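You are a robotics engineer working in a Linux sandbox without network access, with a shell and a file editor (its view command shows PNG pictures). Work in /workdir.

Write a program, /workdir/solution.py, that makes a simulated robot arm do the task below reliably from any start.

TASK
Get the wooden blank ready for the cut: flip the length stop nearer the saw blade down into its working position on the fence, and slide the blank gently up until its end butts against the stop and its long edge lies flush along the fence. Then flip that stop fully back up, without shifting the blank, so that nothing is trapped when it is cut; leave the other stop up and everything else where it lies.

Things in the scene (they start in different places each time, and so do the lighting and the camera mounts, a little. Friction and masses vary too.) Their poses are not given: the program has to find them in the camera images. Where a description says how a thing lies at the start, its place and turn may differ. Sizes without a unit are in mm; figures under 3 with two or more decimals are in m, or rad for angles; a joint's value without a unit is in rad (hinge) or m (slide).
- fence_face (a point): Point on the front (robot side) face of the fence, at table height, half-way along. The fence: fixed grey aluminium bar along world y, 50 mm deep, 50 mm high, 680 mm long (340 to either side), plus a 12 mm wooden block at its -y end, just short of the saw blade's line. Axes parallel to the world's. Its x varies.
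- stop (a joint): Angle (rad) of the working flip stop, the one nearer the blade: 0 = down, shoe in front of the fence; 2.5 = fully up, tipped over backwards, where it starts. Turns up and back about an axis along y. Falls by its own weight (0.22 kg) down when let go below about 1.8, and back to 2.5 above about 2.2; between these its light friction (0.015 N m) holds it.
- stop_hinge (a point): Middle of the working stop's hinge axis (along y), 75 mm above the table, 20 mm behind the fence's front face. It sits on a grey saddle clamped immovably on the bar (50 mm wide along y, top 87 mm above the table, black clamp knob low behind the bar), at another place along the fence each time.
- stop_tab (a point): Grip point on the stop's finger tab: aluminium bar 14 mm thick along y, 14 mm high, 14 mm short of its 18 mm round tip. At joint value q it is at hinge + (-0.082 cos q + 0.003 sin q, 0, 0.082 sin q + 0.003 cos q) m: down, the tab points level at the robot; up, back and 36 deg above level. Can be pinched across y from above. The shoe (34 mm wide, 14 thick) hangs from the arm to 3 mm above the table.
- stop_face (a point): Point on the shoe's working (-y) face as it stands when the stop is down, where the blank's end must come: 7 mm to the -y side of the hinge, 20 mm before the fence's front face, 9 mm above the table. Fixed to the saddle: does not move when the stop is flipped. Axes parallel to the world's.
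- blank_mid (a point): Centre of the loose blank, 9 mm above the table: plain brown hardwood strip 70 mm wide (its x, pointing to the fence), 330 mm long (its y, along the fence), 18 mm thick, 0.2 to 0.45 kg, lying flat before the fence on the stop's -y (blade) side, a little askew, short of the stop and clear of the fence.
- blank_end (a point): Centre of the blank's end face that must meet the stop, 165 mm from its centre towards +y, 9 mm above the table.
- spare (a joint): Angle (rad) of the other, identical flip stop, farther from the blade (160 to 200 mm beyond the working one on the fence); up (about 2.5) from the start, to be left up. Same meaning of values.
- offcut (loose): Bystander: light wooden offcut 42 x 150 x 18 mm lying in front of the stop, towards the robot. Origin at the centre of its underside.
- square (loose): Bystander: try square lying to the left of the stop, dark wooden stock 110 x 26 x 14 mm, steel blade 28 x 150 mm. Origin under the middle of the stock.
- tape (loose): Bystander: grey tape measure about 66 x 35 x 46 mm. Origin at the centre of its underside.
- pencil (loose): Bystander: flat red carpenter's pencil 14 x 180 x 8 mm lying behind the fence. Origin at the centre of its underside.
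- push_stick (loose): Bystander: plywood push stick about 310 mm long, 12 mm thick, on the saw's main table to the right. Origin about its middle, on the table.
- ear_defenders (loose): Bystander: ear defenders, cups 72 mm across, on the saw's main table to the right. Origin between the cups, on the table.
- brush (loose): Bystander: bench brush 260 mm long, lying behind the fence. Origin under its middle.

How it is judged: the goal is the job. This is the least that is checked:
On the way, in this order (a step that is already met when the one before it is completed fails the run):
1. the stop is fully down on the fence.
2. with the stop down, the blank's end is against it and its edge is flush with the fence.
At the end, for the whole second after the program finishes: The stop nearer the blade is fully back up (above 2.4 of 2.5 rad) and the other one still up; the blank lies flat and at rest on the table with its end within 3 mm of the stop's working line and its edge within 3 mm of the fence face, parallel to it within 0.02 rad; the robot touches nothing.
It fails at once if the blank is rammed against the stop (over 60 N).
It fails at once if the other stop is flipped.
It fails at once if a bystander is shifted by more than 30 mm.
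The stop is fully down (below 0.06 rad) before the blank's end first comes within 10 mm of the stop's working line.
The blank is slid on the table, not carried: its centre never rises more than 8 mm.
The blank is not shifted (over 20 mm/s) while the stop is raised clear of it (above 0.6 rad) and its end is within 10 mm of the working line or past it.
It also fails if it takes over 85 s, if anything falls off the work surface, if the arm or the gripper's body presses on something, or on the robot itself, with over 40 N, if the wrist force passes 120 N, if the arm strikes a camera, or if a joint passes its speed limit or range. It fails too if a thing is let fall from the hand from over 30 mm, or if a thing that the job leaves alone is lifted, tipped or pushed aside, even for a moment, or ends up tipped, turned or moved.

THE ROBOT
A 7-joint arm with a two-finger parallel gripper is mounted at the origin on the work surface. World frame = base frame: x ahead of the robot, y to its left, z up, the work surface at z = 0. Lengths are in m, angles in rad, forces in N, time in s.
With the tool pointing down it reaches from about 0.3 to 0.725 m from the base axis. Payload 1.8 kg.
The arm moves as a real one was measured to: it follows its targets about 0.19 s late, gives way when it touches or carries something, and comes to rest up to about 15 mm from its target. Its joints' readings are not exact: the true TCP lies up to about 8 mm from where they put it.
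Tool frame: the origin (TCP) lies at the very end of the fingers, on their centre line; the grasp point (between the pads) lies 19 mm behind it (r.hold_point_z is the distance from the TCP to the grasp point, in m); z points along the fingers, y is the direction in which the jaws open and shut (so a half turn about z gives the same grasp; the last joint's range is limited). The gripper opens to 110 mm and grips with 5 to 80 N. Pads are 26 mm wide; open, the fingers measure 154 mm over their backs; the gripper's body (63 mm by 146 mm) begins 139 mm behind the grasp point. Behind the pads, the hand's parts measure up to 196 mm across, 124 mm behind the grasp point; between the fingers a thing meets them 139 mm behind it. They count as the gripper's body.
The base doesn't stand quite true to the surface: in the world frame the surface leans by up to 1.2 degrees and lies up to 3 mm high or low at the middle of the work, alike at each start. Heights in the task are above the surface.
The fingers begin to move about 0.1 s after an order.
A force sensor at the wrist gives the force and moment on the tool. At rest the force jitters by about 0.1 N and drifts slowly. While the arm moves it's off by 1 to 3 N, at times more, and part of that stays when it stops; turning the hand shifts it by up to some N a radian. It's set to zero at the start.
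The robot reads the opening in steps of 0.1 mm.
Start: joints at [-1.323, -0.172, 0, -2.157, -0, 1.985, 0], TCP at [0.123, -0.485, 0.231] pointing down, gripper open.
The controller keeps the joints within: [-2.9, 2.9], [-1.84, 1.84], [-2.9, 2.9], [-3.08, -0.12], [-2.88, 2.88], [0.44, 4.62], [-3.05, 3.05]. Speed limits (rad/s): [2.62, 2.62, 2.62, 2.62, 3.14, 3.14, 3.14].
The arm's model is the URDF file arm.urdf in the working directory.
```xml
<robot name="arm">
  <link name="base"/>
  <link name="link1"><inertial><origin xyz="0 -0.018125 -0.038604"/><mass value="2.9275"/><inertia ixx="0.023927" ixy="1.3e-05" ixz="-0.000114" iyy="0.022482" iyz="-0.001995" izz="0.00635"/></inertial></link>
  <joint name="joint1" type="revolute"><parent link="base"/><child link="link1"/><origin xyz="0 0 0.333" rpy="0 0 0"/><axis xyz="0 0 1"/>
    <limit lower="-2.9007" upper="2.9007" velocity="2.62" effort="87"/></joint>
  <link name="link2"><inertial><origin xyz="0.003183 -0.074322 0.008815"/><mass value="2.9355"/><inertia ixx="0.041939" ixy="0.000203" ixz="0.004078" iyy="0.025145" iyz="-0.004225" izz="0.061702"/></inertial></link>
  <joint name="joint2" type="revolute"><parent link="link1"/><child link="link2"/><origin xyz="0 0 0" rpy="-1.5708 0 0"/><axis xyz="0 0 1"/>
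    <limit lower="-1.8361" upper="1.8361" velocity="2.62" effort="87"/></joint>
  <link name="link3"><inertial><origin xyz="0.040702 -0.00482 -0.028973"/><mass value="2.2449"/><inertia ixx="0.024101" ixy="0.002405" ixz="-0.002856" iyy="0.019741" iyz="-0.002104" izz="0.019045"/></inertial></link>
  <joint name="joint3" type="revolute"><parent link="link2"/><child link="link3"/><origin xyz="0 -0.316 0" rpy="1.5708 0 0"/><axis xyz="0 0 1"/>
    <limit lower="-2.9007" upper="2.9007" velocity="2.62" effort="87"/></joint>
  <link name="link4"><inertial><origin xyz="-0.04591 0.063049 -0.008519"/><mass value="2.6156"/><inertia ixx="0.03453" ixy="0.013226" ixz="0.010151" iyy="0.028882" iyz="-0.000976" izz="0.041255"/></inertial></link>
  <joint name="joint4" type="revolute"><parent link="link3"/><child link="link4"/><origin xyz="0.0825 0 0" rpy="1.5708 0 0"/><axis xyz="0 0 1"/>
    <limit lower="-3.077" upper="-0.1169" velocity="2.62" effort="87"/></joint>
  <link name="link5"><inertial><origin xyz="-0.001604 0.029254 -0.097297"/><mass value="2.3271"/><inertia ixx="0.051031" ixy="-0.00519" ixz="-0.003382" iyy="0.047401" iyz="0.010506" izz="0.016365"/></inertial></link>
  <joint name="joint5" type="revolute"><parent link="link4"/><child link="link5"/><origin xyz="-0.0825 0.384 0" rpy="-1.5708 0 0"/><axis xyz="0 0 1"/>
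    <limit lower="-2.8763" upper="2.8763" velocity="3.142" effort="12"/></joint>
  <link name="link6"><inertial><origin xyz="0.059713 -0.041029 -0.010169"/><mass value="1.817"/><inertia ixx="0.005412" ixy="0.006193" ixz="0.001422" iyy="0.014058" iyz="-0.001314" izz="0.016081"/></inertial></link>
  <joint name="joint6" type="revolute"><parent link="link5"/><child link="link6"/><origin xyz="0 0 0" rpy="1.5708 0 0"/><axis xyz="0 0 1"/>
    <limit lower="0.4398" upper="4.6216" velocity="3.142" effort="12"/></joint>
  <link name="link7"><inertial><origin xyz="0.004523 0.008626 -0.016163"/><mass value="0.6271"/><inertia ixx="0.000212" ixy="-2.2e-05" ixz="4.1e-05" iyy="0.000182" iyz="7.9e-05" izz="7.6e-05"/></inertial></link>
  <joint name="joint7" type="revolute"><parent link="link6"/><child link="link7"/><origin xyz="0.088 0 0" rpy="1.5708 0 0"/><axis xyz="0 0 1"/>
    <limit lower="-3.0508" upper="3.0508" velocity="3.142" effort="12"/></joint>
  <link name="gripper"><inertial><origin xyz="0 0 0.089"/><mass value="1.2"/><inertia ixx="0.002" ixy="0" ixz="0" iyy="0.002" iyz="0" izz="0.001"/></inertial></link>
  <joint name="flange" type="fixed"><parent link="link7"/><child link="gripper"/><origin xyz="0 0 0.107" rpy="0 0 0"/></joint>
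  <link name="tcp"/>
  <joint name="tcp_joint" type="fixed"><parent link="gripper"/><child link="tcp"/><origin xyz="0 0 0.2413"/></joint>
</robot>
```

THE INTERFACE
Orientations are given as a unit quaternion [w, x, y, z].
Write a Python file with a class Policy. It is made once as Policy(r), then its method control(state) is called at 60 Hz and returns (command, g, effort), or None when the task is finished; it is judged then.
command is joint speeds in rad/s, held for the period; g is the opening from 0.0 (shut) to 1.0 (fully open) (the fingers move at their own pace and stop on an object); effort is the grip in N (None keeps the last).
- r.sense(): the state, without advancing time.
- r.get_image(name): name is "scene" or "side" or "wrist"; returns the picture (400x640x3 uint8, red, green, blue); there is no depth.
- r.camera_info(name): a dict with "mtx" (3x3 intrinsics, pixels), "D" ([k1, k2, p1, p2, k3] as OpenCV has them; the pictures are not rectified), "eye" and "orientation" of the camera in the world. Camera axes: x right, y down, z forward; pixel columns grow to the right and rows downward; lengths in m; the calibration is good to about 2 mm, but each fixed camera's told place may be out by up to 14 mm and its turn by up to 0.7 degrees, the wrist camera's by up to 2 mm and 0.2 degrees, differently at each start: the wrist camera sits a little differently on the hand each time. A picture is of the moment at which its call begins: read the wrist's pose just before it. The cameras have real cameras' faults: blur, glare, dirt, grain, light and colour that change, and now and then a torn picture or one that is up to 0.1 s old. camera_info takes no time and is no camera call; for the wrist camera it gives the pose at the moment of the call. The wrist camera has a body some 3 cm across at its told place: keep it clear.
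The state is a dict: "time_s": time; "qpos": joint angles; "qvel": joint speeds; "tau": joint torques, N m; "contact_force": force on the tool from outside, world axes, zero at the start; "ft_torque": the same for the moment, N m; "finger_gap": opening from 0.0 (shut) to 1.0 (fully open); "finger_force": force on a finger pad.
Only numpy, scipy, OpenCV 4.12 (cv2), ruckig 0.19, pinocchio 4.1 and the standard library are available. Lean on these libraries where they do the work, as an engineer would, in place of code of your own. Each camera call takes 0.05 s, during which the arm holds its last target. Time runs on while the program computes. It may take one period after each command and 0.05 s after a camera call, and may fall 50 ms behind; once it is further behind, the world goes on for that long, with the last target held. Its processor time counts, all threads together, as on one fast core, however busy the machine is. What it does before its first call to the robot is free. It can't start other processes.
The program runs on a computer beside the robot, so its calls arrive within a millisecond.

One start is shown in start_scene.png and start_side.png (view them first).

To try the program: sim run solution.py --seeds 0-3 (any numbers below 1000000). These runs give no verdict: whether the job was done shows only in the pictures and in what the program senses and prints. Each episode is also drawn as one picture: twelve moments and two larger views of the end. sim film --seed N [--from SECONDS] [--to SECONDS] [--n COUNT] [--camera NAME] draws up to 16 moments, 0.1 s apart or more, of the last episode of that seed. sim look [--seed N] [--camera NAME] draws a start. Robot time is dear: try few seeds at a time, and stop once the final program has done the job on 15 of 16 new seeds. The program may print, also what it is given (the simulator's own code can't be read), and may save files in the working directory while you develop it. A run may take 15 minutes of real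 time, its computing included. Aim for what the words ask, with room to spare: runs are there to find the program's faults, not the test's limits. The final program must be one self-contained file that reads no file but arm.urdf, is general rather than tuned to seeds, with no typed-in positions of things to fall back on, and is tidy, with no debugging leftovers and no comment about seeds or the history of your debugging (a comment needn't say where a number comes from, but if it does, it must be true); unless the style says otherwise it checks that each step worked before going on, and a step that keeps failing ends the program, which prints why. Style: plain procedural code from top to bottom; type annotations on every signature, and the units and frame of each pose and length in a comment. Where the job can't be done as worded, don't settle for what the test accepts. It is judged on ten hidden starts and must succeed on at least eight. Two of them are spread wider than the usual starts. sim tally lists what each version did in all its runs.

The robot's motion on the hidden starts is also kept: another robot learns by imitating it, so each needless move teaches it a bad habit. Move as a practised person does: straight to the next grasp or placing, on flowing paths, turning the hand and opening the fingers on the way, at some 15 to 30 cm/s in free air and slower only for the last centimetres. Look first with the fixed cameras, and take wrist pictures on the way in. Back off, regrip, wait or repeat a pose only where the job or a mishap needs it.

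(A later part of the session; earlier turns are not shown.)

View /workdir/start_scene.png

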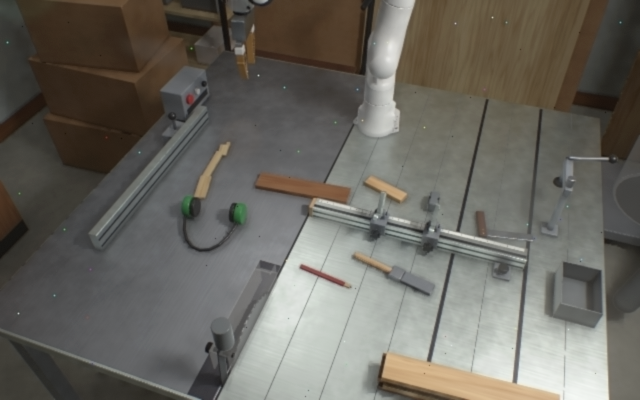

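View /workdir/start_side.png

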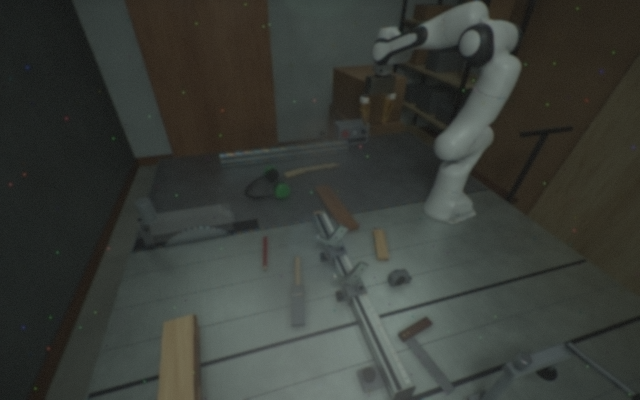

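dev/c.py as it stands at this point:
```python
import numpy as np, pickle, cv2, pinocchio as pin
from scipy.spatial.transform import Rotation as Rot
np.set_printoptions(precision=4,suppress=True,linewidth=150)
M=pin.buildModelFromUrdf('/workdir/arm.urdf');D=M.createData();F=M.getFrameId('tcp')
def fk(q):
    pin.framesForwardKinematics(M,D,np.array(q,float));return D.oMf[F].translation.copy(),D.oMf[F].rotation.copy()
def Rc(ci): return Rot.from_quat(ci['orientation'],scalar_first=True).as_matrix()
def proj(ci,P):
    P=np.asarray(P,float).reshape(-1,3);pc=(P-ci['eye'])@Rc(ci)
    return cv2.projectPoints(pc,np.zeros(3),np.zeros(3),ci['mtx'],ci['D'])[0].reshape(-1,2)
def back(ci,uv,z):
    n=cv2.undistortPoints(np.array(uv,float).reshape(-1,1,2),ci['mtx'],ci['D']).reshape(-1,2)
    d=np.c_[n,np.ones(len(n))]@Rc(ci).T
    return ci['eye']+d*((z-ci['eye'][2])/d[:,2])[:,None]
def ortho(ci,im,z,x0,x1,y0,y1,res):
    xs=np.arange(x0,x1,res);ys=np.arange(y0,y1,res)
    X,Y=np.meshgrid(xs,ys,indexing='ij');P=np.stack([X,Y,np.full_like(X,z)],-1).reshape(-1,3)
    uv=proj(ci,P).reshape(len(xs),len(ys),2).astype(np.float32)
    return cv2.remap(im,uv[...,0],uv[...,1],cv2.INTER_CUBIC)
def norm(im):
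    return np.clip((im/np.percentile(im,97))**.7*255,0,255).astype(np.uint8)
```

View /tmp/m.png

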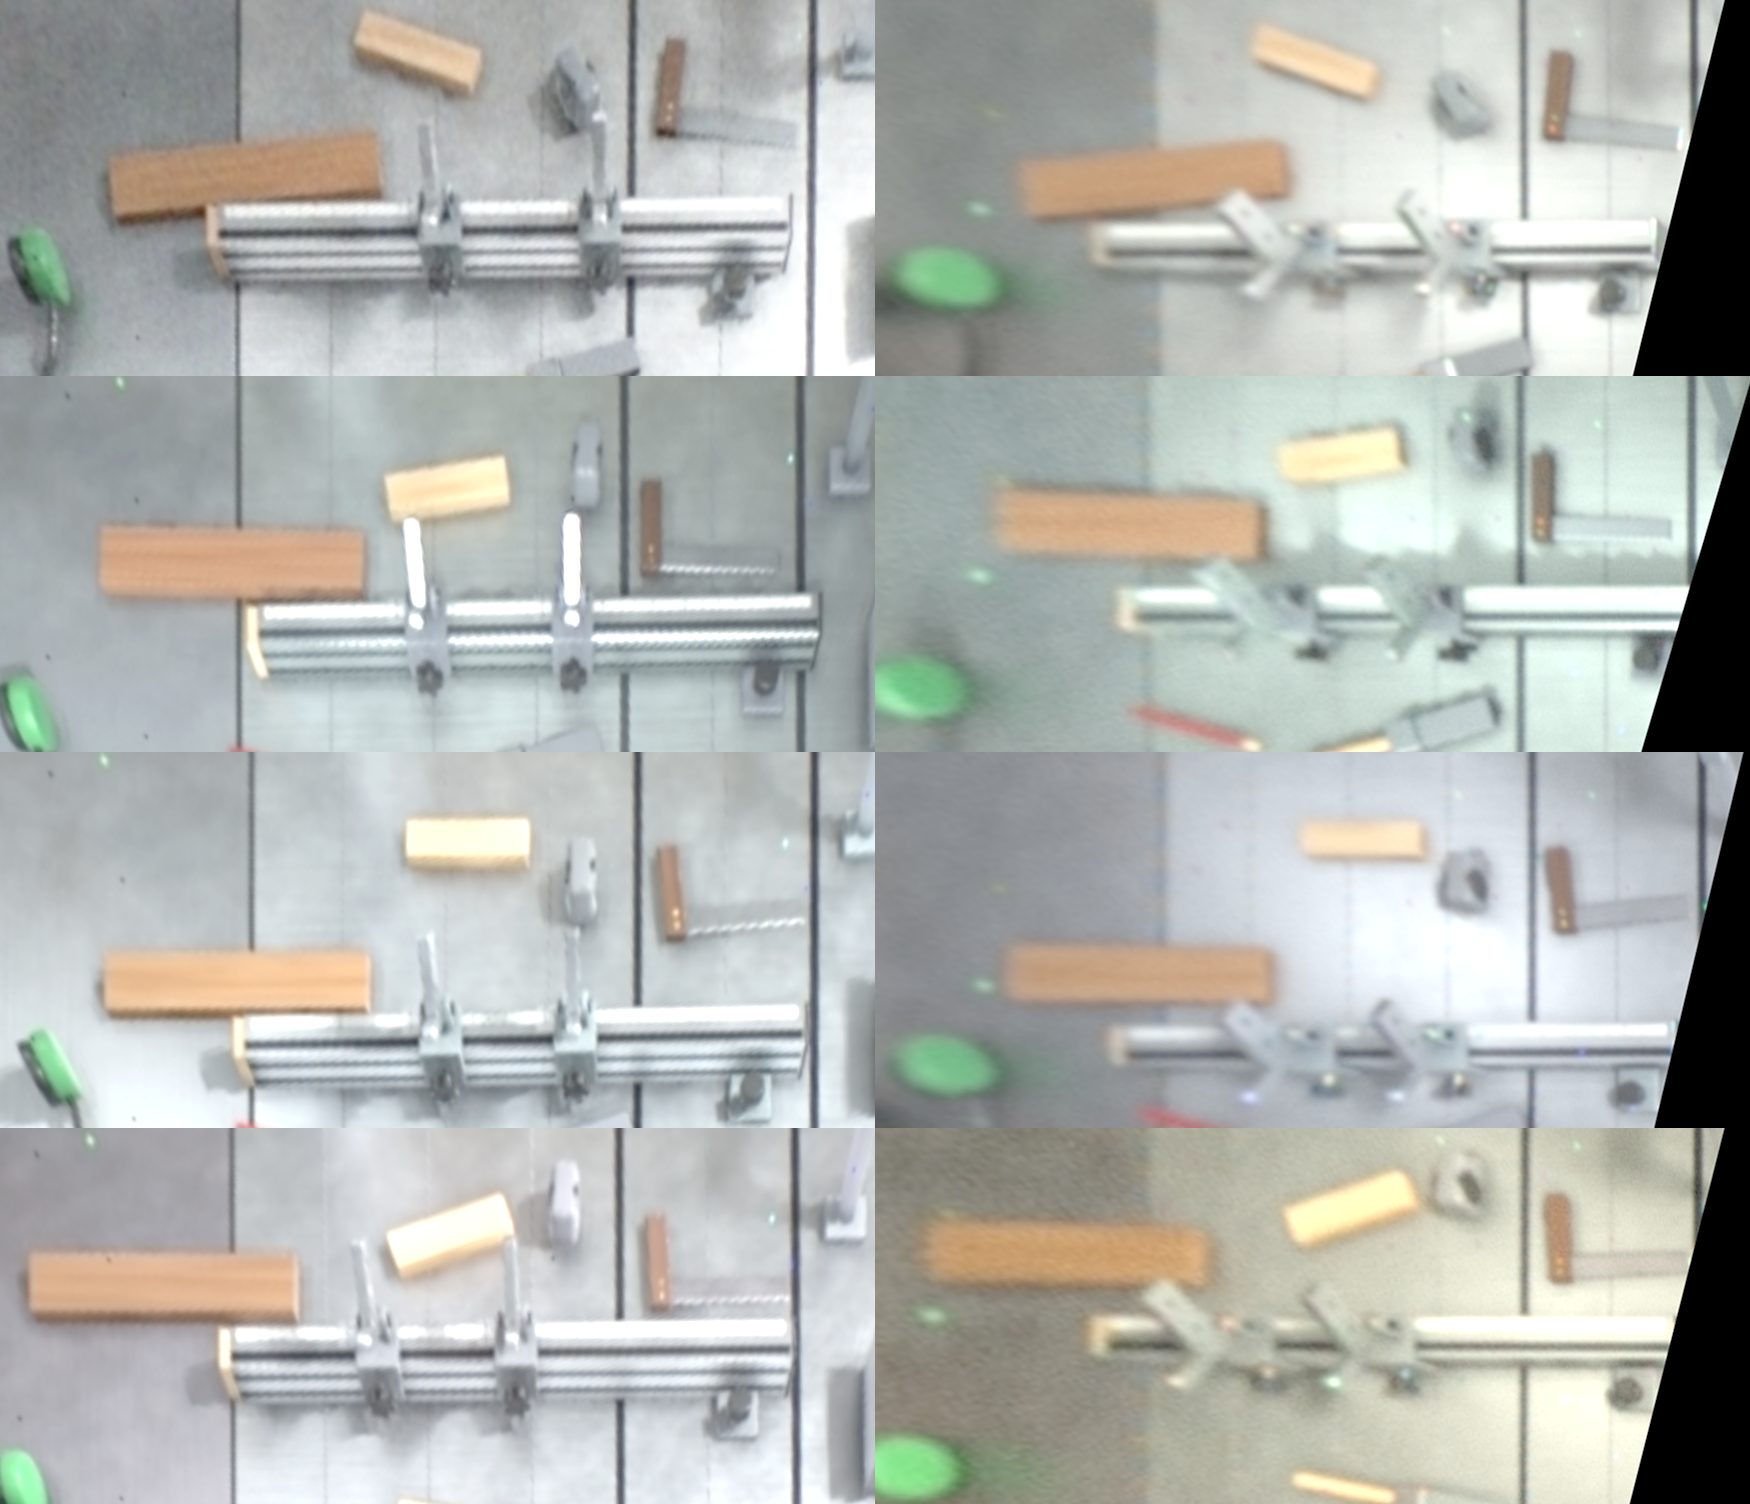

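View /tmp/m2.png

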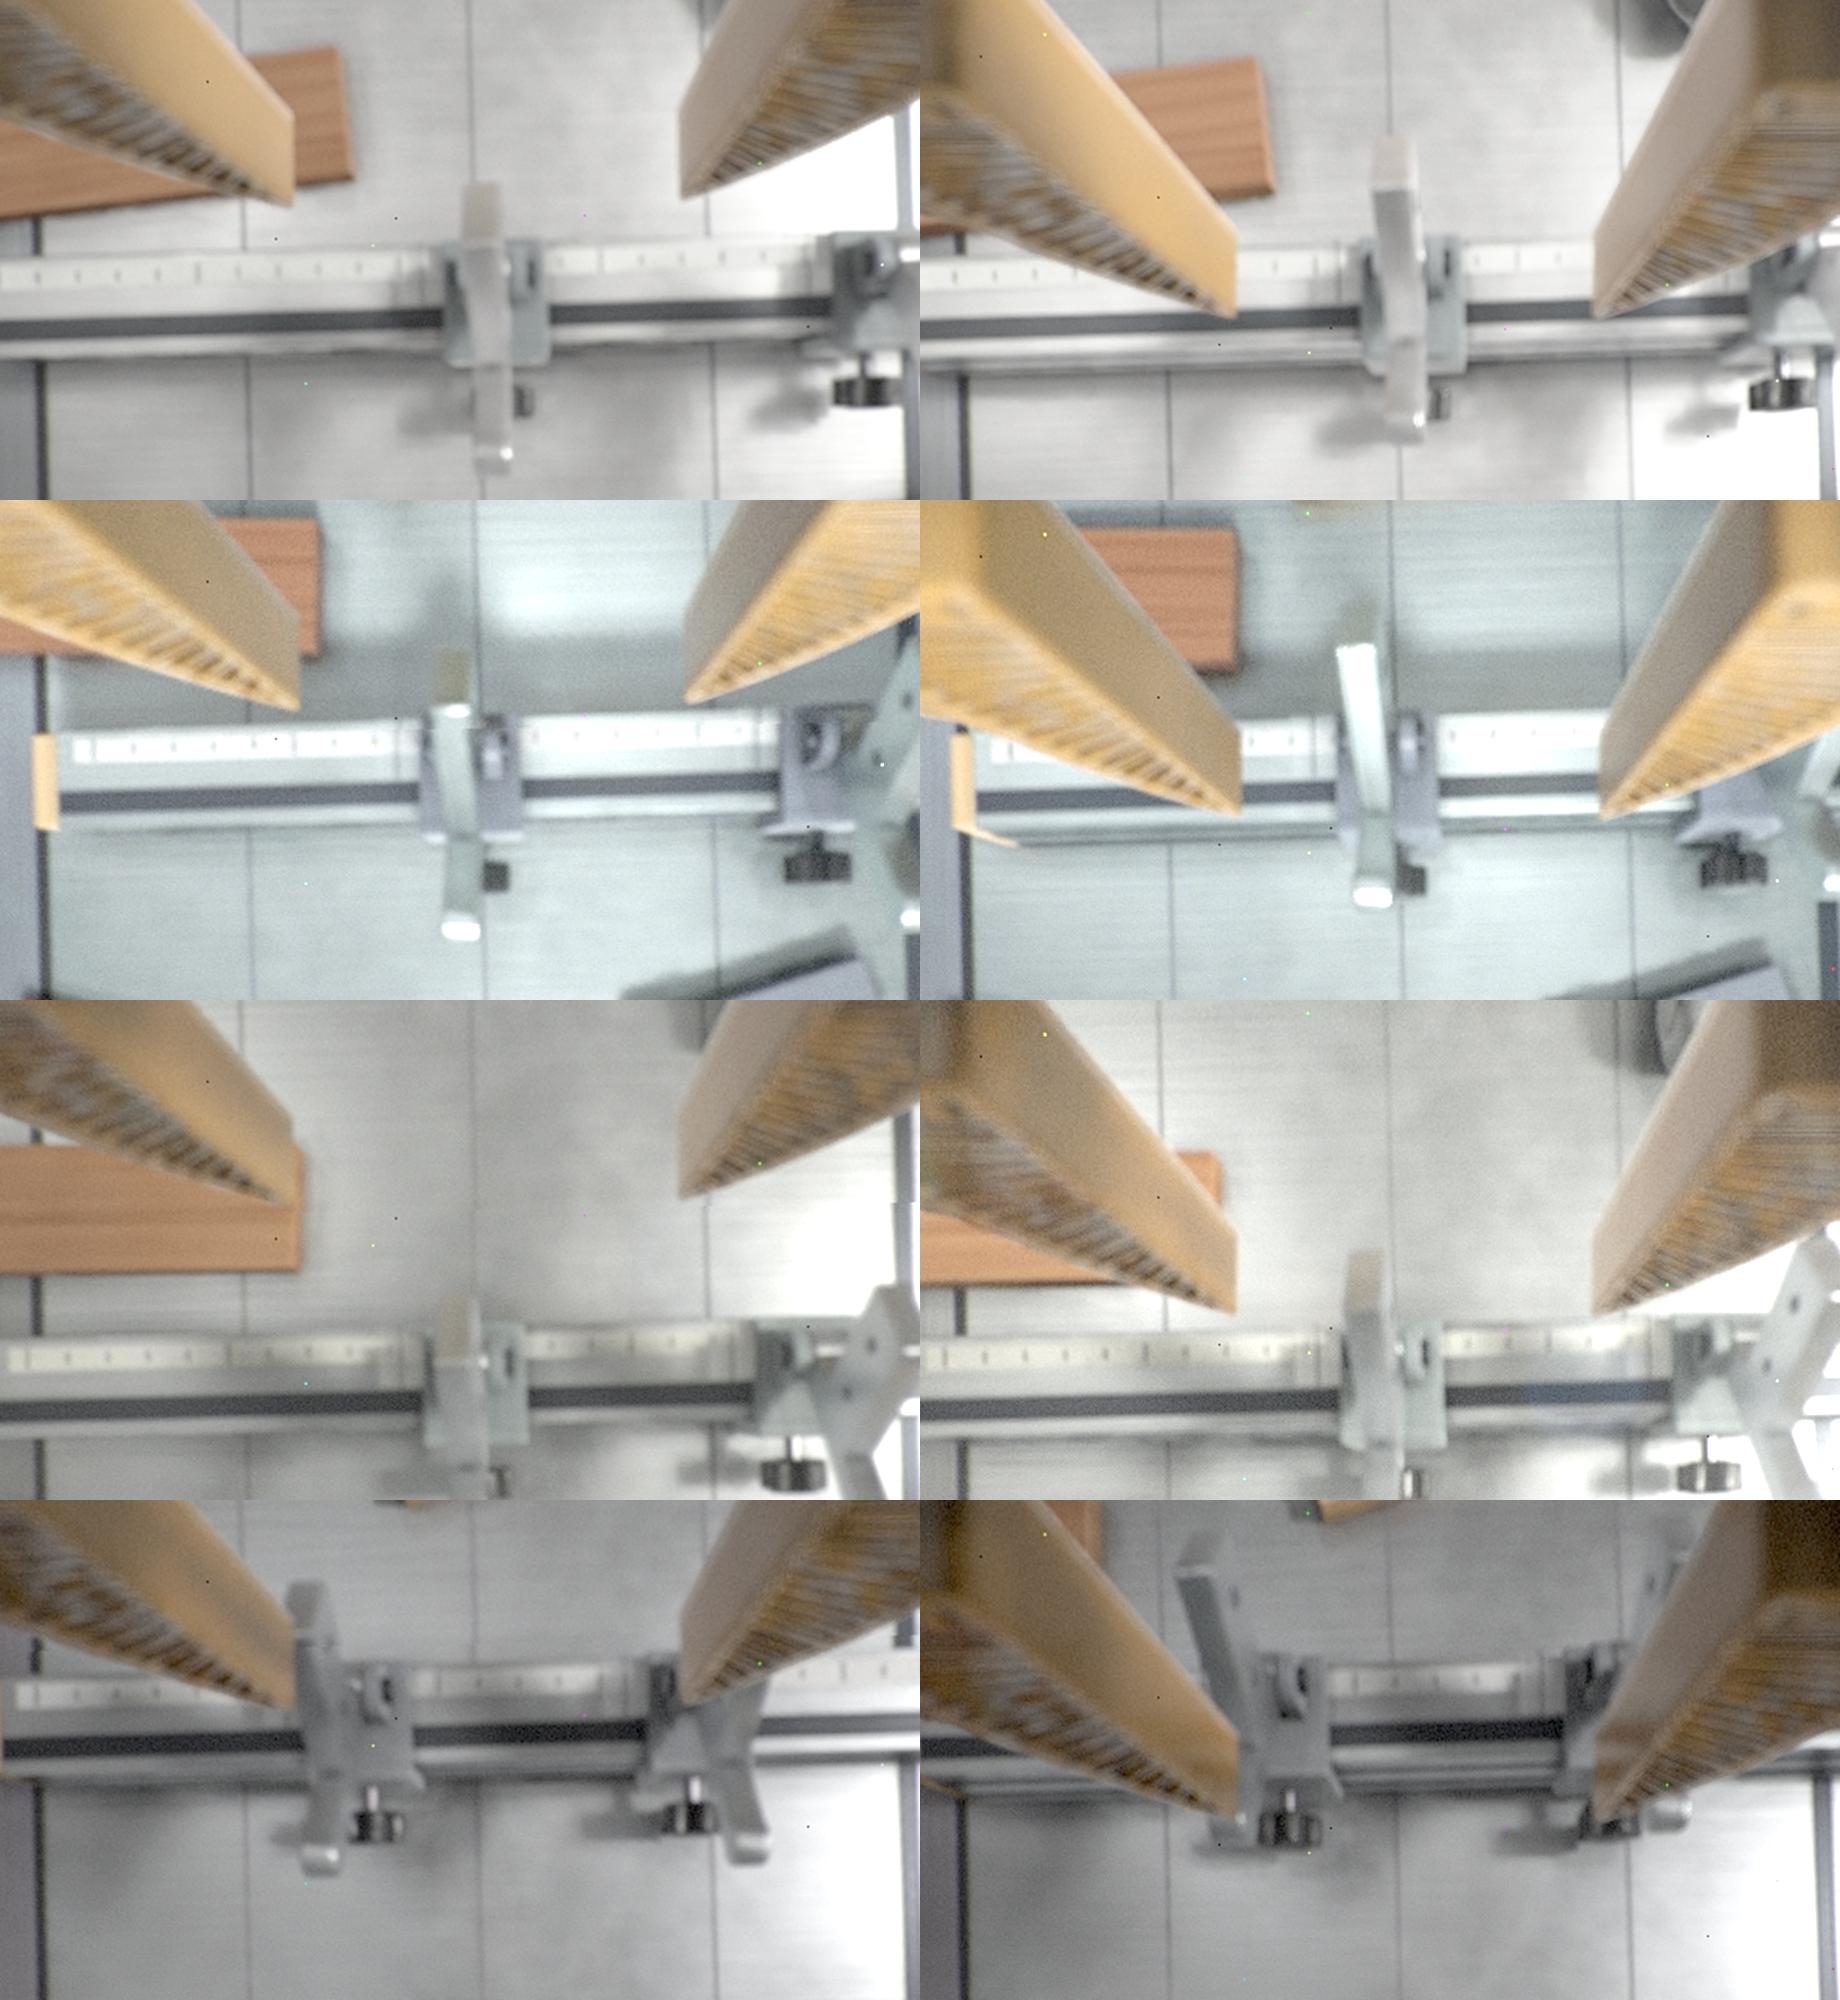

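```bash
cd /workdir/dev; python3 -c "
from c import *
from scipy.optimize import least_squares
log,im=pickle.load(open('../data/p1_16267.pkl','rb'))
t=np.array([l[0]['time_s'] for l in log]);P=np.array([fk(l[0]['qpos'])[0] for l in log]);X=np.array([l[2][:3] for l in log])
for st,q,x in log[::15]: print(pin.log3(fk(st['qpos'])[1]@fk(q)[1].T)*1e3, st['ft_torque'])
tt=np.arange(0,t[-1],.002);idx=np.clip(np.searchsorted(t,tt)-1,0,None);U=X[idx]
def sim(a):
    y=U[0].copy();y2=y.copy();o=[]
    for u in U:
        y+=(u-y)*.002/a[0];y2+=(y-y2)*.002/a[1];o.append(y2.copy())
    o=np.array(o);return np.stack([np.interp(t,tt,o[:,k]) for k in range(3)],1)
r=least_squares(lambda a:(sim(a)-P).ravel(),[.12,.06]);print(r.x);print(((P-sim(r.x))*1e3)[::10].round(1))
"
```

```text
[-1.9907 -0.3611 -0.1757] [-0.0024 -0.0015 -0.0036]
[ -2.0704  -0.0997 -40.5629] [-0.0207  0.0684  0.0011]
[ -1.7129   2.3279 -95.0514] [-0.0526  0.0583  0.0062]
[   4.3721    9.2378 -117.324 ] [ 0.0008 -0.0441 -0.0016]
[   3.8942   16.0027 -122.4068] [-0.0595  0.0818 -0.0007]
[   1.7955   21.0912 -157.6881] [-0.0626  0.1116  0.0059]
[   0.6568   24.5959 -141.5995] [-0.0392  0.0854  0.0072]
[  -3.26     21.6985 -104.8875] [ 0.1279 -0.0208  0.0299]
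[ -8.8943  11.7951 -64.2165] [-0.0646  0.1748  0.0306]
[ -8.4802   8.0911 -58.2152] [-0.0933  0.1921  0.0258]
[ -3.0941   3.1789 -29.0162] [-0.0634  0.1892  0.0297]
[ 5.4258 -4.2692 -6.7676] [0.0878 0.1462 0.0423]
[ 14.4988 -13.2206   4.8952] [-0.0997  0.2124  0.0398]
[ 20.2781 -18.3598  11.194 ] [-0.1055  0.2218  0.044 ]
[ 22.5027 -16.1799  13.5138] [-0.0466  0.2209  0.041 ]
[ 21.2629 -14.6458  11.7617] [-0.05    0.2036  0.0469]
[ 19.8307 -14.3745   8.6859] [-0.0995  0.2205  0.0355]
[ 19.5381 -14.4691   8.688 ] [-0.0998  0.2523  0.0394]
[ 18.5609 -12.7123   3.8003] [-0.0917  0.2951  0.0392]
[13.7921 -3.4309 -7.1747] [-0.0803  0.1206  0.0418]
[13.3357 -2.633  -8.2205] [-0.075   0.1548  0.0312]
[0.1011 0.1011]
[[-0.  -0.   0. ]
 [-0.6 -0.5  0. ]
 [-2.1 -3.9  0.4]
 [-0.3 -7.   0.4]
 [ 1.  -9.3 -1.4]
 [ 3.  -8.3 -1.5]
 [ 2.2 -8.3 -0.8]
 [ 3.5 -6.2 -0.4]
 [ 2.6 -5.9 -0.2]
 [ 3.6 -3.1 -0.1]
 [ 2.  -3.4  0.7]
 [ 1.4 -0.4  1.8]
 [-3.8 -1.1  1.4]
 [-5.5  1.7  0.4]
 [-6.6  0.6  1.1]
 [-5.8  3.5  0.8]
 [-5.5  3.   0.9]
 [-4.1  5.9  0.2]
 [-2.2  4.9 -0. ]
 [-0.2  7.4 -0.9]
 [ 0.1  6.5 -1.3]
 [ 0.5  7.4 -1.5]
 [ 1.6  6.3 -1.8]
 [ 2.4  4.5 -2. ]
 [ 2.8  2.1 -1.8]
 [ 2.7  1.9 -1.6]
 [-0.5  1.9  0.4]
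 [-5.3  1.4  3.5]
 [-5.7  1.1  1.1]
 [-2.4  2.1 -4.2]
 [-0.6  3.3 -4.7]
 [ 0.4  3.8 -2.4]]
```

```bash
cd /workdir; cat > dev/part1.py <<'E'
"""Flip the saw's length stop down, slide the blank into the corner, flip the stop back up.

Units: m, rad, N, s. Frames: "world" is the robot's base frame (x ahead, y left, z up);
"tool" has its origin at the fingertips (TCP), z along the fingers, y along the jaws' travel.
A "pose" is [x, y, z, yaw] of the TCP in the world with the fingers pointing down;
at yaw 0 the jaws travel along the fence and the wrist camera is on the fence's side.
"""
from dataclasses import dataclass, field
from typing import Any, Generator, Optional

import cv2
import numpy as np
import pinocchio as pin
import ruckig
from scipy.ndimage import gaussian_filter1d, maximum_filter1d, uniform_filter1d
from scipy.optimize import least_squares
from scipy.spatial.transform import Rotation

Array = np.ndarray
Command = tuple[Array, float, float]  # joint speeds (rad/s), opening (0..1), grip (N)
Steps = Generator[Command, None, Any]

# Sizes of the things (m); heights are above the table.
FENCE_HEIGHT = 0.050
FENCE_LENGTH = 0.680
SLOT_BACK = 0.035  # fence's front face to the middle of the black slot on its top
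SADDLE_WIDTH = 0.050
SPARE_SPACING = (0.160, 0.200)
HINGE_BACK = 0.020  # fence's front face to the hinge
HINGE_HEIGHT = 0.075
TAB_GRIP = (0.082, 0.003)  # grip point ahead of and above the hinge, stop down
STOP_THICKNESS = 0.014
STOP_UP = 2.5  # rad
BLANK_WIDTH, BLANK_LENGTH, BLANK_THICKNESS = 0.070, 0.330, 0.018

# The robot.
PERIOD = 1 / 60  # s
MAX_OPENING = 0.110  # m
PAD_HALF_WIDTH = 0.013  # m, along tool x
LAG = 0.1  # s, each of the two stages by which the arm trails its target
WORK_AREA = (0.25, 0.80, -0.50, 0.80)  # m, world: x and y range searched in the scene picture

cv2.setNumThreads(1)


class StepFailed(Exception):
    """A step did not work; the text says why."""


# ---------------------------------------------------------------- seeing

@dataclass
class Shot:
    """One picture and the camera that took it."""
    image: Array  # float RGB; NaN where the hand hides the scene
    mtx: Array
    dist: Array
    eye: Array  # m, world
    axes: Array  # camera axes in the world, as columns


@dataclass
class Fence:
    """Where the fence and the working stop are, as one picture shows them."""
    x: float  # m, world: the fence's front face beside the stop
    y: float  # m, world: the stop's middle plane
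    yaw: float  # rad about world z: how far the fence seems turned from world y


def turn(yaw: float) -> Array:
    """Rotation by yaw (rad) about z."""
    return pin.exp3(np.array([0.0, 0.0, yaw]))


def project(shot: Shot, points: Array) -> Array:
    """Pixels (n x 2) of points (n x 3; m, world)."""
    local = (points - shot.eye) @ shot.axes
    return cv2.projectPoints(local, np.zeros(3), np.zeros(3), shot.mtx, shot.dist)[0][:, 0]


def top_view(shot: Shot, corner: Array, yaw: float, size: tuple[int, int], cell: float) -> Array:
    """The picture laid flat on a level grid: rows along x and columns along y, turned by yaw.

    corner is the first cell (m, world), size is (rows, columns), cell the pitch (m).
    """
    grid = turn(yaw) * cell
    to_ray = shot.axes.T @ np.column_stack([grid[:, 1], grid[:, 0], corner - shot.eye])
    u, v = cv2.initUndistortRectifyMap(shot.mtx, shot.dist, np.linalg.inv(to_ray), np.eye(3),
                                       size[::-1], cv2.CV_32FC1)
    return cv2.remap(shot.image, u, v, cv2.INTER_LINEAR, borderValue=(np.nan,) * 3)


def brightness(view: Array) -> Array:
    """Log brightness, whose differences do not depend on the strength of the light."""
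    return np.log((view[..., 0] + view[..., 1] + view[..., 2]) / 3 + 4)


def warmth(view: Array) -> Array:
    """Log of red over blue: high on wood, even on all that is grey."""
    return np.log((view[..., 0] + 4) / (view[..., 2] + 4))


def slot_strength(view: Array, cell: float) -> Array:
    """How much each cell of a top view (pitch cell, m) looks like the fence's black slot."""
    light = cv2.sepFilter2D(brightness(view), -1, np.ones(1), np.ones(3) / 3)
    near, far = round(0.009 / cell), round(0.020 / cell)
    before = np.minimum(np.roll(light, near, 0), np.roll(light, far, 0))
    return np.minimum(before, np.roll(light, -near, 0)) - light


def find_slot(shot: Shot, area: tuple[float, ...], cell: float) -> tuple[float, float]:
    """The slot within area (x0, x1, y0, y1; m, world): its x at y0 (m) and its yaw (rad)."""
    x0, x1, y0, y1 = area
    rows, columns = round((x1 - x0) / cell), round((y1 - y0) / cell)
    view = top_view(shot, np.array([x0, y0, FENCE_HEIGHT]), 0.0, (rows, columns), cell)
    strength = np.nan_to_num(slot_strength(view, cell)).clip(0, 1).astype(np.float32)
    strength[:round(0.020 / cell)] = 0
    slopes = np.linspace(-0.06, 0.06, 25)
    votes = np.array([
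        cv2.warpAffine(strength, np.array([[1, 0, 0], [-slope, 1, slope * columns / 2]]),
                       (columns, rows)).sum(1) for slope in slopes])
    best, row = np.unravel_index(votes.argmax(), votes.shape)
    if votes[best, row] * cell < 0.015:
        raise StepFailed("the fence's slot is not in the picture")
    rr, cc = np.indices(strength.shape)
    on_line = np.abs(rr - row - slopes[best] * (cc - columns / 2)) * cell < 0.006
    slope, first_row = np.polyfit(cc[on_line], rr[on_line], 1, w=strength[on_line])
    return x0 + first_row * cell, -float(np.arctan(slope))


def find_fence(shot: Shot, area: tuple[float, ...], cell: float,
               near_y: Optional[float] = None) -> Fence:
    """Fence and working stop within area (x0, x1, y0, y1; m, world), on a grid of pitch cell (m).

    A saddle shows as a gap in the slot. The working one is the gap close to near_y (m, world)
    or, without that, the one with the spare's gap beyond it.
    """
    slot_x, yaw = find_slot(shot, area, cell)
    half, columns = round(0.025 / cell), round((area[3] - area[2]) / cell)
    start = np.array([slot_x, area[2], FENCE_HEIGHT])
    view = top_view(shot, start - turn(yaw)[:, 0] * half * cell, yaw, (2 * half + 1, columns), cell)
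    ys = area[2] + cell * np.arange(columns)
    light = brightness(view)[half - 1:half + 2].mean(0)
    strength = slot_strength(view, cell)[half].clip(0, 1)
    edge = round(SADDLE_WIDTH / 2 / cell)
    beside = uniform_filter1d(np.nan_to_num(strength), edge // 2)
    inside = uniform_filter1d(np.nan_to_num(strength, nan=1.0), 2 * edge)
    reach = round(1.3 * edge)
    gap = (np.roll(beside, reach) + np.roll(beside, -reach)) / 2 - inside
    rise = np.nan_to_num(gaussian_filter1d(light, 0.002 / cell, order=1)) * 0.005 / cell
    sides = np.roll(rise, edge) - np.roll(rise, -edge)
    score = gap + sides / 2
    if near_y is None:
        low, high = (round(d / cell) for d in SPARE_SPACING)
        spare = np.roll(maximum_filter1d(score, high - low + 5), -(low + high) // 2)
        score = np.minimum(score, spare)
    else:
        score[np.abs(ys - near_y) > 0.06] = 0
    column = int(score.argmax())
    if score[column] < 0.08:
        raise StepFailed("the stop's saddle is not in the picture")
    face = start + turn(yaw) @ [-SLOT_BACK, column * cell, 0]
    return Fence(face[0], face[1], yaw)


def find_blank(shot: Shot) -> Array:
    """Rough place of the blank, [x, y, yaw] of its centre (m, rad; world), by colour and size."""
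    cell = 0.005  # m
    x0, x1, y0, y1 = WORK_AREA
    size = (round((x1 - x0) / cell), round((y1 - y0) / cell))
    warm = warmth(top_view(shot, np.array([x0, y0, BLANK_THICKNESS]), 0.0, size, cell))
    wood = np.nan_to_num(warm - np.nanmedian(warm)).clip(0, 0.4) / 0.4
    across, along = np.mgrid[-24:25, -42:43] * cell
    best, place = 0.0, np.zeros(3)
    for yaw in np.linspace(-0.3, 0.3, 13):
        c, s = np.cos(yaw), np.sin(yaw)
        outside = np.maximum(np.abs(c * across + s * along) - BLANK_WIDTH / 2,
                             np.abs(c * along - s * across) - BLANK_LENGTH / 2)
        body, rim = outside <= 0, (outside > 0) & (outside < 0.02)
        match = cv2.filter2D(wood, -1, body / body.sum() - rim / rim.sum(),
                             borderType=cv2.BORDER_CONSTANT)
        _, peak, _, (column, row) = cv2.minMaxLoc(match)
        if peak > best:
            best, place = peak, np.array([x0 + row * cell, y0 + column * cell, yaw])
    if best < 0.4:
        raise StepFailed("the blank is not in the picture")
    return place


def fit_blank(shot: Shot, guess: Array, reach: float) -> Array:
    """Refine guess, [x, y, yaw] of the blank's centre (m, rad; world), on the blank's outline.

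    The edge facing the robot and the end facing the stop are sought within reach (m).
    """
    cell = 0.001  # m
    margin = round(reach / cell) + 8
    width, length = round(BLANK_WIDTH / cell), round(BLANK_LENGTH / cell)
    origin = np.array([-(width / 2 + margin), -(length / 2 + margin), 0]) * cell  # blank frame
    corner = np.array([*guess[:2], 0]) + turn(guess[2]) @ origin
    size = (width + 2 * margin, length + 2 * margin)
    top = warmth(top_view(shot, corner + [0, 0, BLANK_THICKNESS], guess[2], size, cell))
    sees_end_face = shot.eye[1] > guess[1] + BLANK_LENGTH / 2
    outline = warmth(top_view(shot, corner, guess[2], size, cell)) if sees_end_face else top

    def onsets(strips: Array) -> tuple[Array, Array]:
        """For bands of strips running into the wood: their middles and the edge's offset (m)."""
        bands = strips[:len(strips) // 10 * 10, :2 * margin].reshape(-1, 10, 2 * margin).mean(1)
        rise = gaussian_filter1d(bands, 2.0, order=1, mode="nearest")[:, 8:-8]
        rise = np.nan_to_num(rise)
        seen = rise.max(1) > max(0.02, 0.4 * rise.max())
        middles = 10 * np.arange(len(bands)) + 4.5
        return middles[seen] * cell, (rise.argmax(1)[seen] + 8 - margin) * cell

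    along, front = onsets(top.T[margin:-margin])
    across, end = onsets(outline[margin:-margin, ::-1])
    if len(front) < 5 or len(end) < 2:
        raise StepFailed("the blank's outline is not in the picture")
    along, across = along - BLANK_LENGTH / 2, across - BLANK_WIDTH / 2

    def misfit(shift: Array) -> Array:
        """Distances (m) of the seen edges from the blank moved by [dx, dy, dyaw] in its frame."""
        return np.r_[front - shift[0] + shift[2] * along, -end - cell - shift[1] - shift[2] * across]

    first = np.array([np.median(front), -np.median(end), 0.0])
    shift = least_squares(misfit, first, loss="cauchy", f_scale=0.001, x_scale=[1, 1, 10]).x
    return guess + turn(guess[2]) @ shift
E
cat > dev/t1.py <<'E'
from part1 import *
import c,glob,pickle,time
np.set_printoptions(precision=4,suppress=True,linewidth=150)
def mk(n,st,ci,im):
    sh=Shot(cv2.medianBlur(im,3).astype(np.float32) if 0 else im.astype(np.float32),ci['mtx'],ci['D'],ci['eye'],c.Rc(ci))
    if n=='wrist':
        p,R=c.fk(st['qpos']);g=st['finger_gap']*.055
        m=np.zeros(im.shape[:2],np.uint8)
        for s in(-1,1):
            pts=np.array([[x,s*(g+y),z] for x in(-.016,.016) for y,z in((-.003,.003),(.008,.003),(-.003,-.1),(.034,-.1))]+[[x,s*(g+y),z] for x in(-.02,.02) for y in (-.003,.05) for z in(-.1,-.14)])
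            cv2.fillConvexPoly(m,cv2.convexHull(project(sh,p+pts[:8]@R.T).astype(np.int32)),1)
            cv2.fillConvexPoly(m,cv2.convexHull(project(sh,p+pts[8:]@R.T).astype(np.int32)),1)
        m[370:]=1
        sh.image[m>0]=np.nan
        cv2.imwrite('/tmp/mask.png',np.where(m[...,None]>0,im//2,im)[...,::-1]) if im.mean()>120 else 0
    return sh
for f in sorted(glob.glob('../data/p1*')):
    log,im=pickle.load(open(f,'rb'));print(f)
    for i in im[:3]:
        sh=mk(*i);t=time.process_time();F=find_fence(sh,WORK_AREA,.002);t1=time.process_time();b0=find_blank(sh);b=fit_blank(sh,b0,.015);print(F,b0,b,t1-t,time.process_time()-t1)
    for i in im[9:]:
        sh=mk(*i);t=time.process_time()
        try: G=find_fence(sh,(F.x-.05,F.x+.11,F.y-.2,F.y+.12),.001,F.y);print(' ',sh.eye,np.array([G.x,G.y,G.yaw]),round(time.process_time()-t,3),end='')
        except StepFailed as e: print(' ',sh.eye,e,end='')
        try: print(fit_blank(sh,b,.03))
        except StepFailed as e: print(e)
E
cd dev; python3 t1.py
```

View /tmp/mask.png

```text
../data/p1_16267.pkl
Fence(x=np.float64(0.541862928921862), y=np.float64(0.1774771739111829), yaw=0.013240332227630106) [ 0.475 -0.065  0.   ] [ 0.4742 -0.0689  0.0821] 0.05632778100000002 0.04631338499999993
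Fence(x=np.float64(0.5418863316737649), y=np.float64(0.17747947303209788), yaw=0.01318802705236221) [ 0.475 -0.065  0.   ] [ 0.4758 -0.0696  0.0991] 0.04471672300000007 0.041133105999999975
Fence(x=np.float64(0.5418674289806694), y=np.float64(0.17747266239773452), yaw=0.013342847190968767) [ 0.475 -0.065  0.   ] [ 0.4758 -0.0694  0.081 ] 0.043584485000000006 0.04157186299999993
  [ 0.4851 -0.2101  0.4425] the stop's saddle is not in the picture[ 0.4976 -0.0839  0.1078]
  [ 0.537  -0.1046  0.4405] [0.5629 0.1723 0.0303] 0.014[ 0.502  -0.083   0.1101]
  [ 0.5805 -0.0051  0.4407] [0.5671 0.1694 0.0272] 0.014the blank's outline is not in the picture
  [0.6119 0.0809 0.4411] [0.5701 0.1684 0.0282] 0.014[ 0.5074 -0.0817  0.1036]
  [0.6325 0.1457 0.4409] [0.5723 0.1684 0.0288] 0.013[ 0.5078 -0.0827  0.0956]
  [0.643  0.1799 0.4408] [0.5734 0.1674 0.029 ] 0.014the blank's outline is not in the picture
  [0.6462 0.1821 0.4407] [0.5735 0.1674 0.0288] 0.016the blank's outline is not in the picture
  [0.6688 0.1808 0.4269] [0.5731 0.1663 0.0298] 0.014[ 0.5081 -0.0829  0.0972]
  [0.6957 0.1837 0.4098] [0.5725 0.1653 0.0321] 0.014[ 0.5068 -0.0833  0.0877]
../data/p1_22410.pkl
Fence(x=np.float64(0.5691753015378542), y=np.float64(0.16118157080460582), yaw=0.01971082817791292) [ 0.485 -0.085  0.   ] [ 0.4823 -0.0869 -0.0293] 0.0445636239999998 0.03835687700000001
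Fence(x=np.float64(0.5691670883570914), y=np.float64(0.16117933093388148), yaw=0.01975743745040859) [ 0.485 -0.085  0.   ] [ 0.4823 -0.0867 -0.0258] 0.03175363900000017 0.03984202899999989
Fence(x=np.float64(0.5691646994651448), y=np.float64(0.16118287302666412), yaw=0.01968371660443479) [ 0.485 -0.085  0.   ] [ 0.4824 -0.0866 -0.0263] 0.04427487100000027 0.03961376999999988
  [ 0.4851 -0.2101  0.4425] the stop's saddle is not in the picture[ 0.4609 -0.0948 -0.0154]
  [ 0.537  -0.1046  0.4405] [0.5492 0.1579 0.0328] 0.01[ 0.4652 -0.097  -0.0131]
  [ 0.5805 -0.0051  0.4407] [0.5541 0.2167 0.0362] 0.013[ 0.4732 -0.0886 -0.0066]
  [0.6119 0.0809 0.4411] [0.5566 0.158  0.0303] 0.014[ 0.4728 -0.0985 -0.0075]
  [0.6325 0.1457 0.4409] [0.5589 0.155  0.0304] 0.013[ 0.4734 -0.0993 -0.0229]
  [0.643  0.1799 0.4408] [0.5601 0.154  0.0306] 0.014the blank's outline is not in the picture
  [0.6462 0.1821 0.4407] [0.5602 0.154  0.0306] 0.014the blank's outline is not in the picture
  [0.6688 0.1808 0.4269] [0.5599 0.153  0.0318] 0.013[ 0.4756 -0.1004 -0.0149]
  [0.6957 0.1837 0.4098] [0.5596 0.1519 0.0337] 0.014[ 0.4753 -0.1012 -0.0236]
../data/p1_32958.pkl
Fence(x=np.float64(0.6116568279966998), y=np.float64(0.17716173239549693), yaw=0.020055975529820923) [ 0.545 -0.075  0.   ] [ 0.5431 -0.0789  0.0082] 0.029072584999999762 0.034773515000000366
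Fence(x=np.float64(0.6116574561385616), y=np.float64(0.17716041926467363), yaw=0.0200829951556082) [ 0.545 -0.075  0.   ] [ 0.5432 -0.0788  0.0085] 0.04022305199999998 0.030861902000000274
Fence(x=np.float64(0.6116474700448684), y=np.float64(0.17716239588749527), yaw=0.020042319322166515) [ 0.545 -0.075  0.   ] [ 0.5428 -0.0788  0.0059] 0.02760924599999992 0.03165208900000005
  [ 0.4851 -0.2101  0.4425] the stop's saddle is not in the picture[ 0.5322 -0.0994 -0.0018]
  [ 0.537  -0.1047  0.4405] the stop's saddle is not in the picture[ 0.5452 -0.0885  0.0364]
  [ 0.5805 -0.0051  0.4407] [0.6086 0.1591 0.0272] 0.014[ 0.5406 -0.1087  0.0168]
  [0.6119 0.0809 0.4411] [0.6114 0.1692 0.026 ] 0.013[ 0.5436 -0.1069  0.0098]
  [0.6325 0.1457 0.4409] [0.615  0.1652 0.0258] 0.01[ 0.5476 -0.1025  0.0111]
  [0.643  0.1799 0.4408] [0.6146 0.1572 0.0255] 0.008[ 0.5485 -0.1085 -0.004 ]
  [0.6462 0.1821 0.4406] [0.6145 0.1572 0.0255] 0.009[ 0.5479 -0.1088  0.0059]
  [0.6688 0.1808 0.4269] [0.6144 0.1562 0.0255] 0.008the blank's outline is not in the picture
  [0.6957 0.1837 0.4098] [0.6138 0.1552 0.0265] 0.009the blank's outline is not in the picture
../data/p1_34789.pkl
Fence(x=np.float64(0.5362948123762411), y=np.float64(0.1034903606270764), yaw=0.013084314159303905) [ 0.46 -0.17  0.  ] [ 0.4484 -0.1771 -0.0209] 0.03825411299999981 0.03345339000000003
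Fence(x=np.float64(0.5363035471773079), y=np.float64(0.10348866615791552), yaw=0.013123801579794845) [ 0.46 -0.17  0.  ] [ 0.4471 -0.177  -0.0102] 0.02927457599999972 0.031055165000000162
Fence(x=np.float64(0.5362859825708279), y=np.float64(0.10349003444717464), yaw=0.013091917066241588) [ 0.46 -0.17  0.  ] [ 0.4472 -0.177  -0.0105] 0.02972917800000019 0.031849631000000045
  [ 0.4851 -0.2101  0.4425] the stop's saddle is not in the picture[ 0.4391 -0.1788  0.0171]
  [ 0.537  -0.1046  0.4405] [0.5241 0.1024 0.0277] 0.009[ 0.4487 -0.1693  0.0216]
  [ 0.5805 -0.0051  0.4407] [0.5277 0.1004 0.029 ] 0.01[ 0.4471 -0.1784  0.0094]
  [0.6119 0.0809 0.4411] [0.5307 0.1024 0.0288] 0.01[ 0.4503 -0.1787  0.0076]
  [0.6325 0.1457 0.4409] [0.5329 0.1004 0.0289] 0.01the blank's outline is not in the picture
  [0.643  0.1799 0.4408] [0.534  0.1004 0.0293] 0.009the blank's outline is not in the picture
  [0.6462 0.1821 0.4407] [0.534  0.1004 0.0299] 0.01the blank's outline is not in the picture
  [0.6688 0.1808 0.4269] [0.5373 0.1004 0.0296] 0.009the blank's outline is not in the picture
  [0.6957 0.1837 0.4098] [0.5325 0.0997 0.0205] 0.009the blank's outline is not in the picture
```

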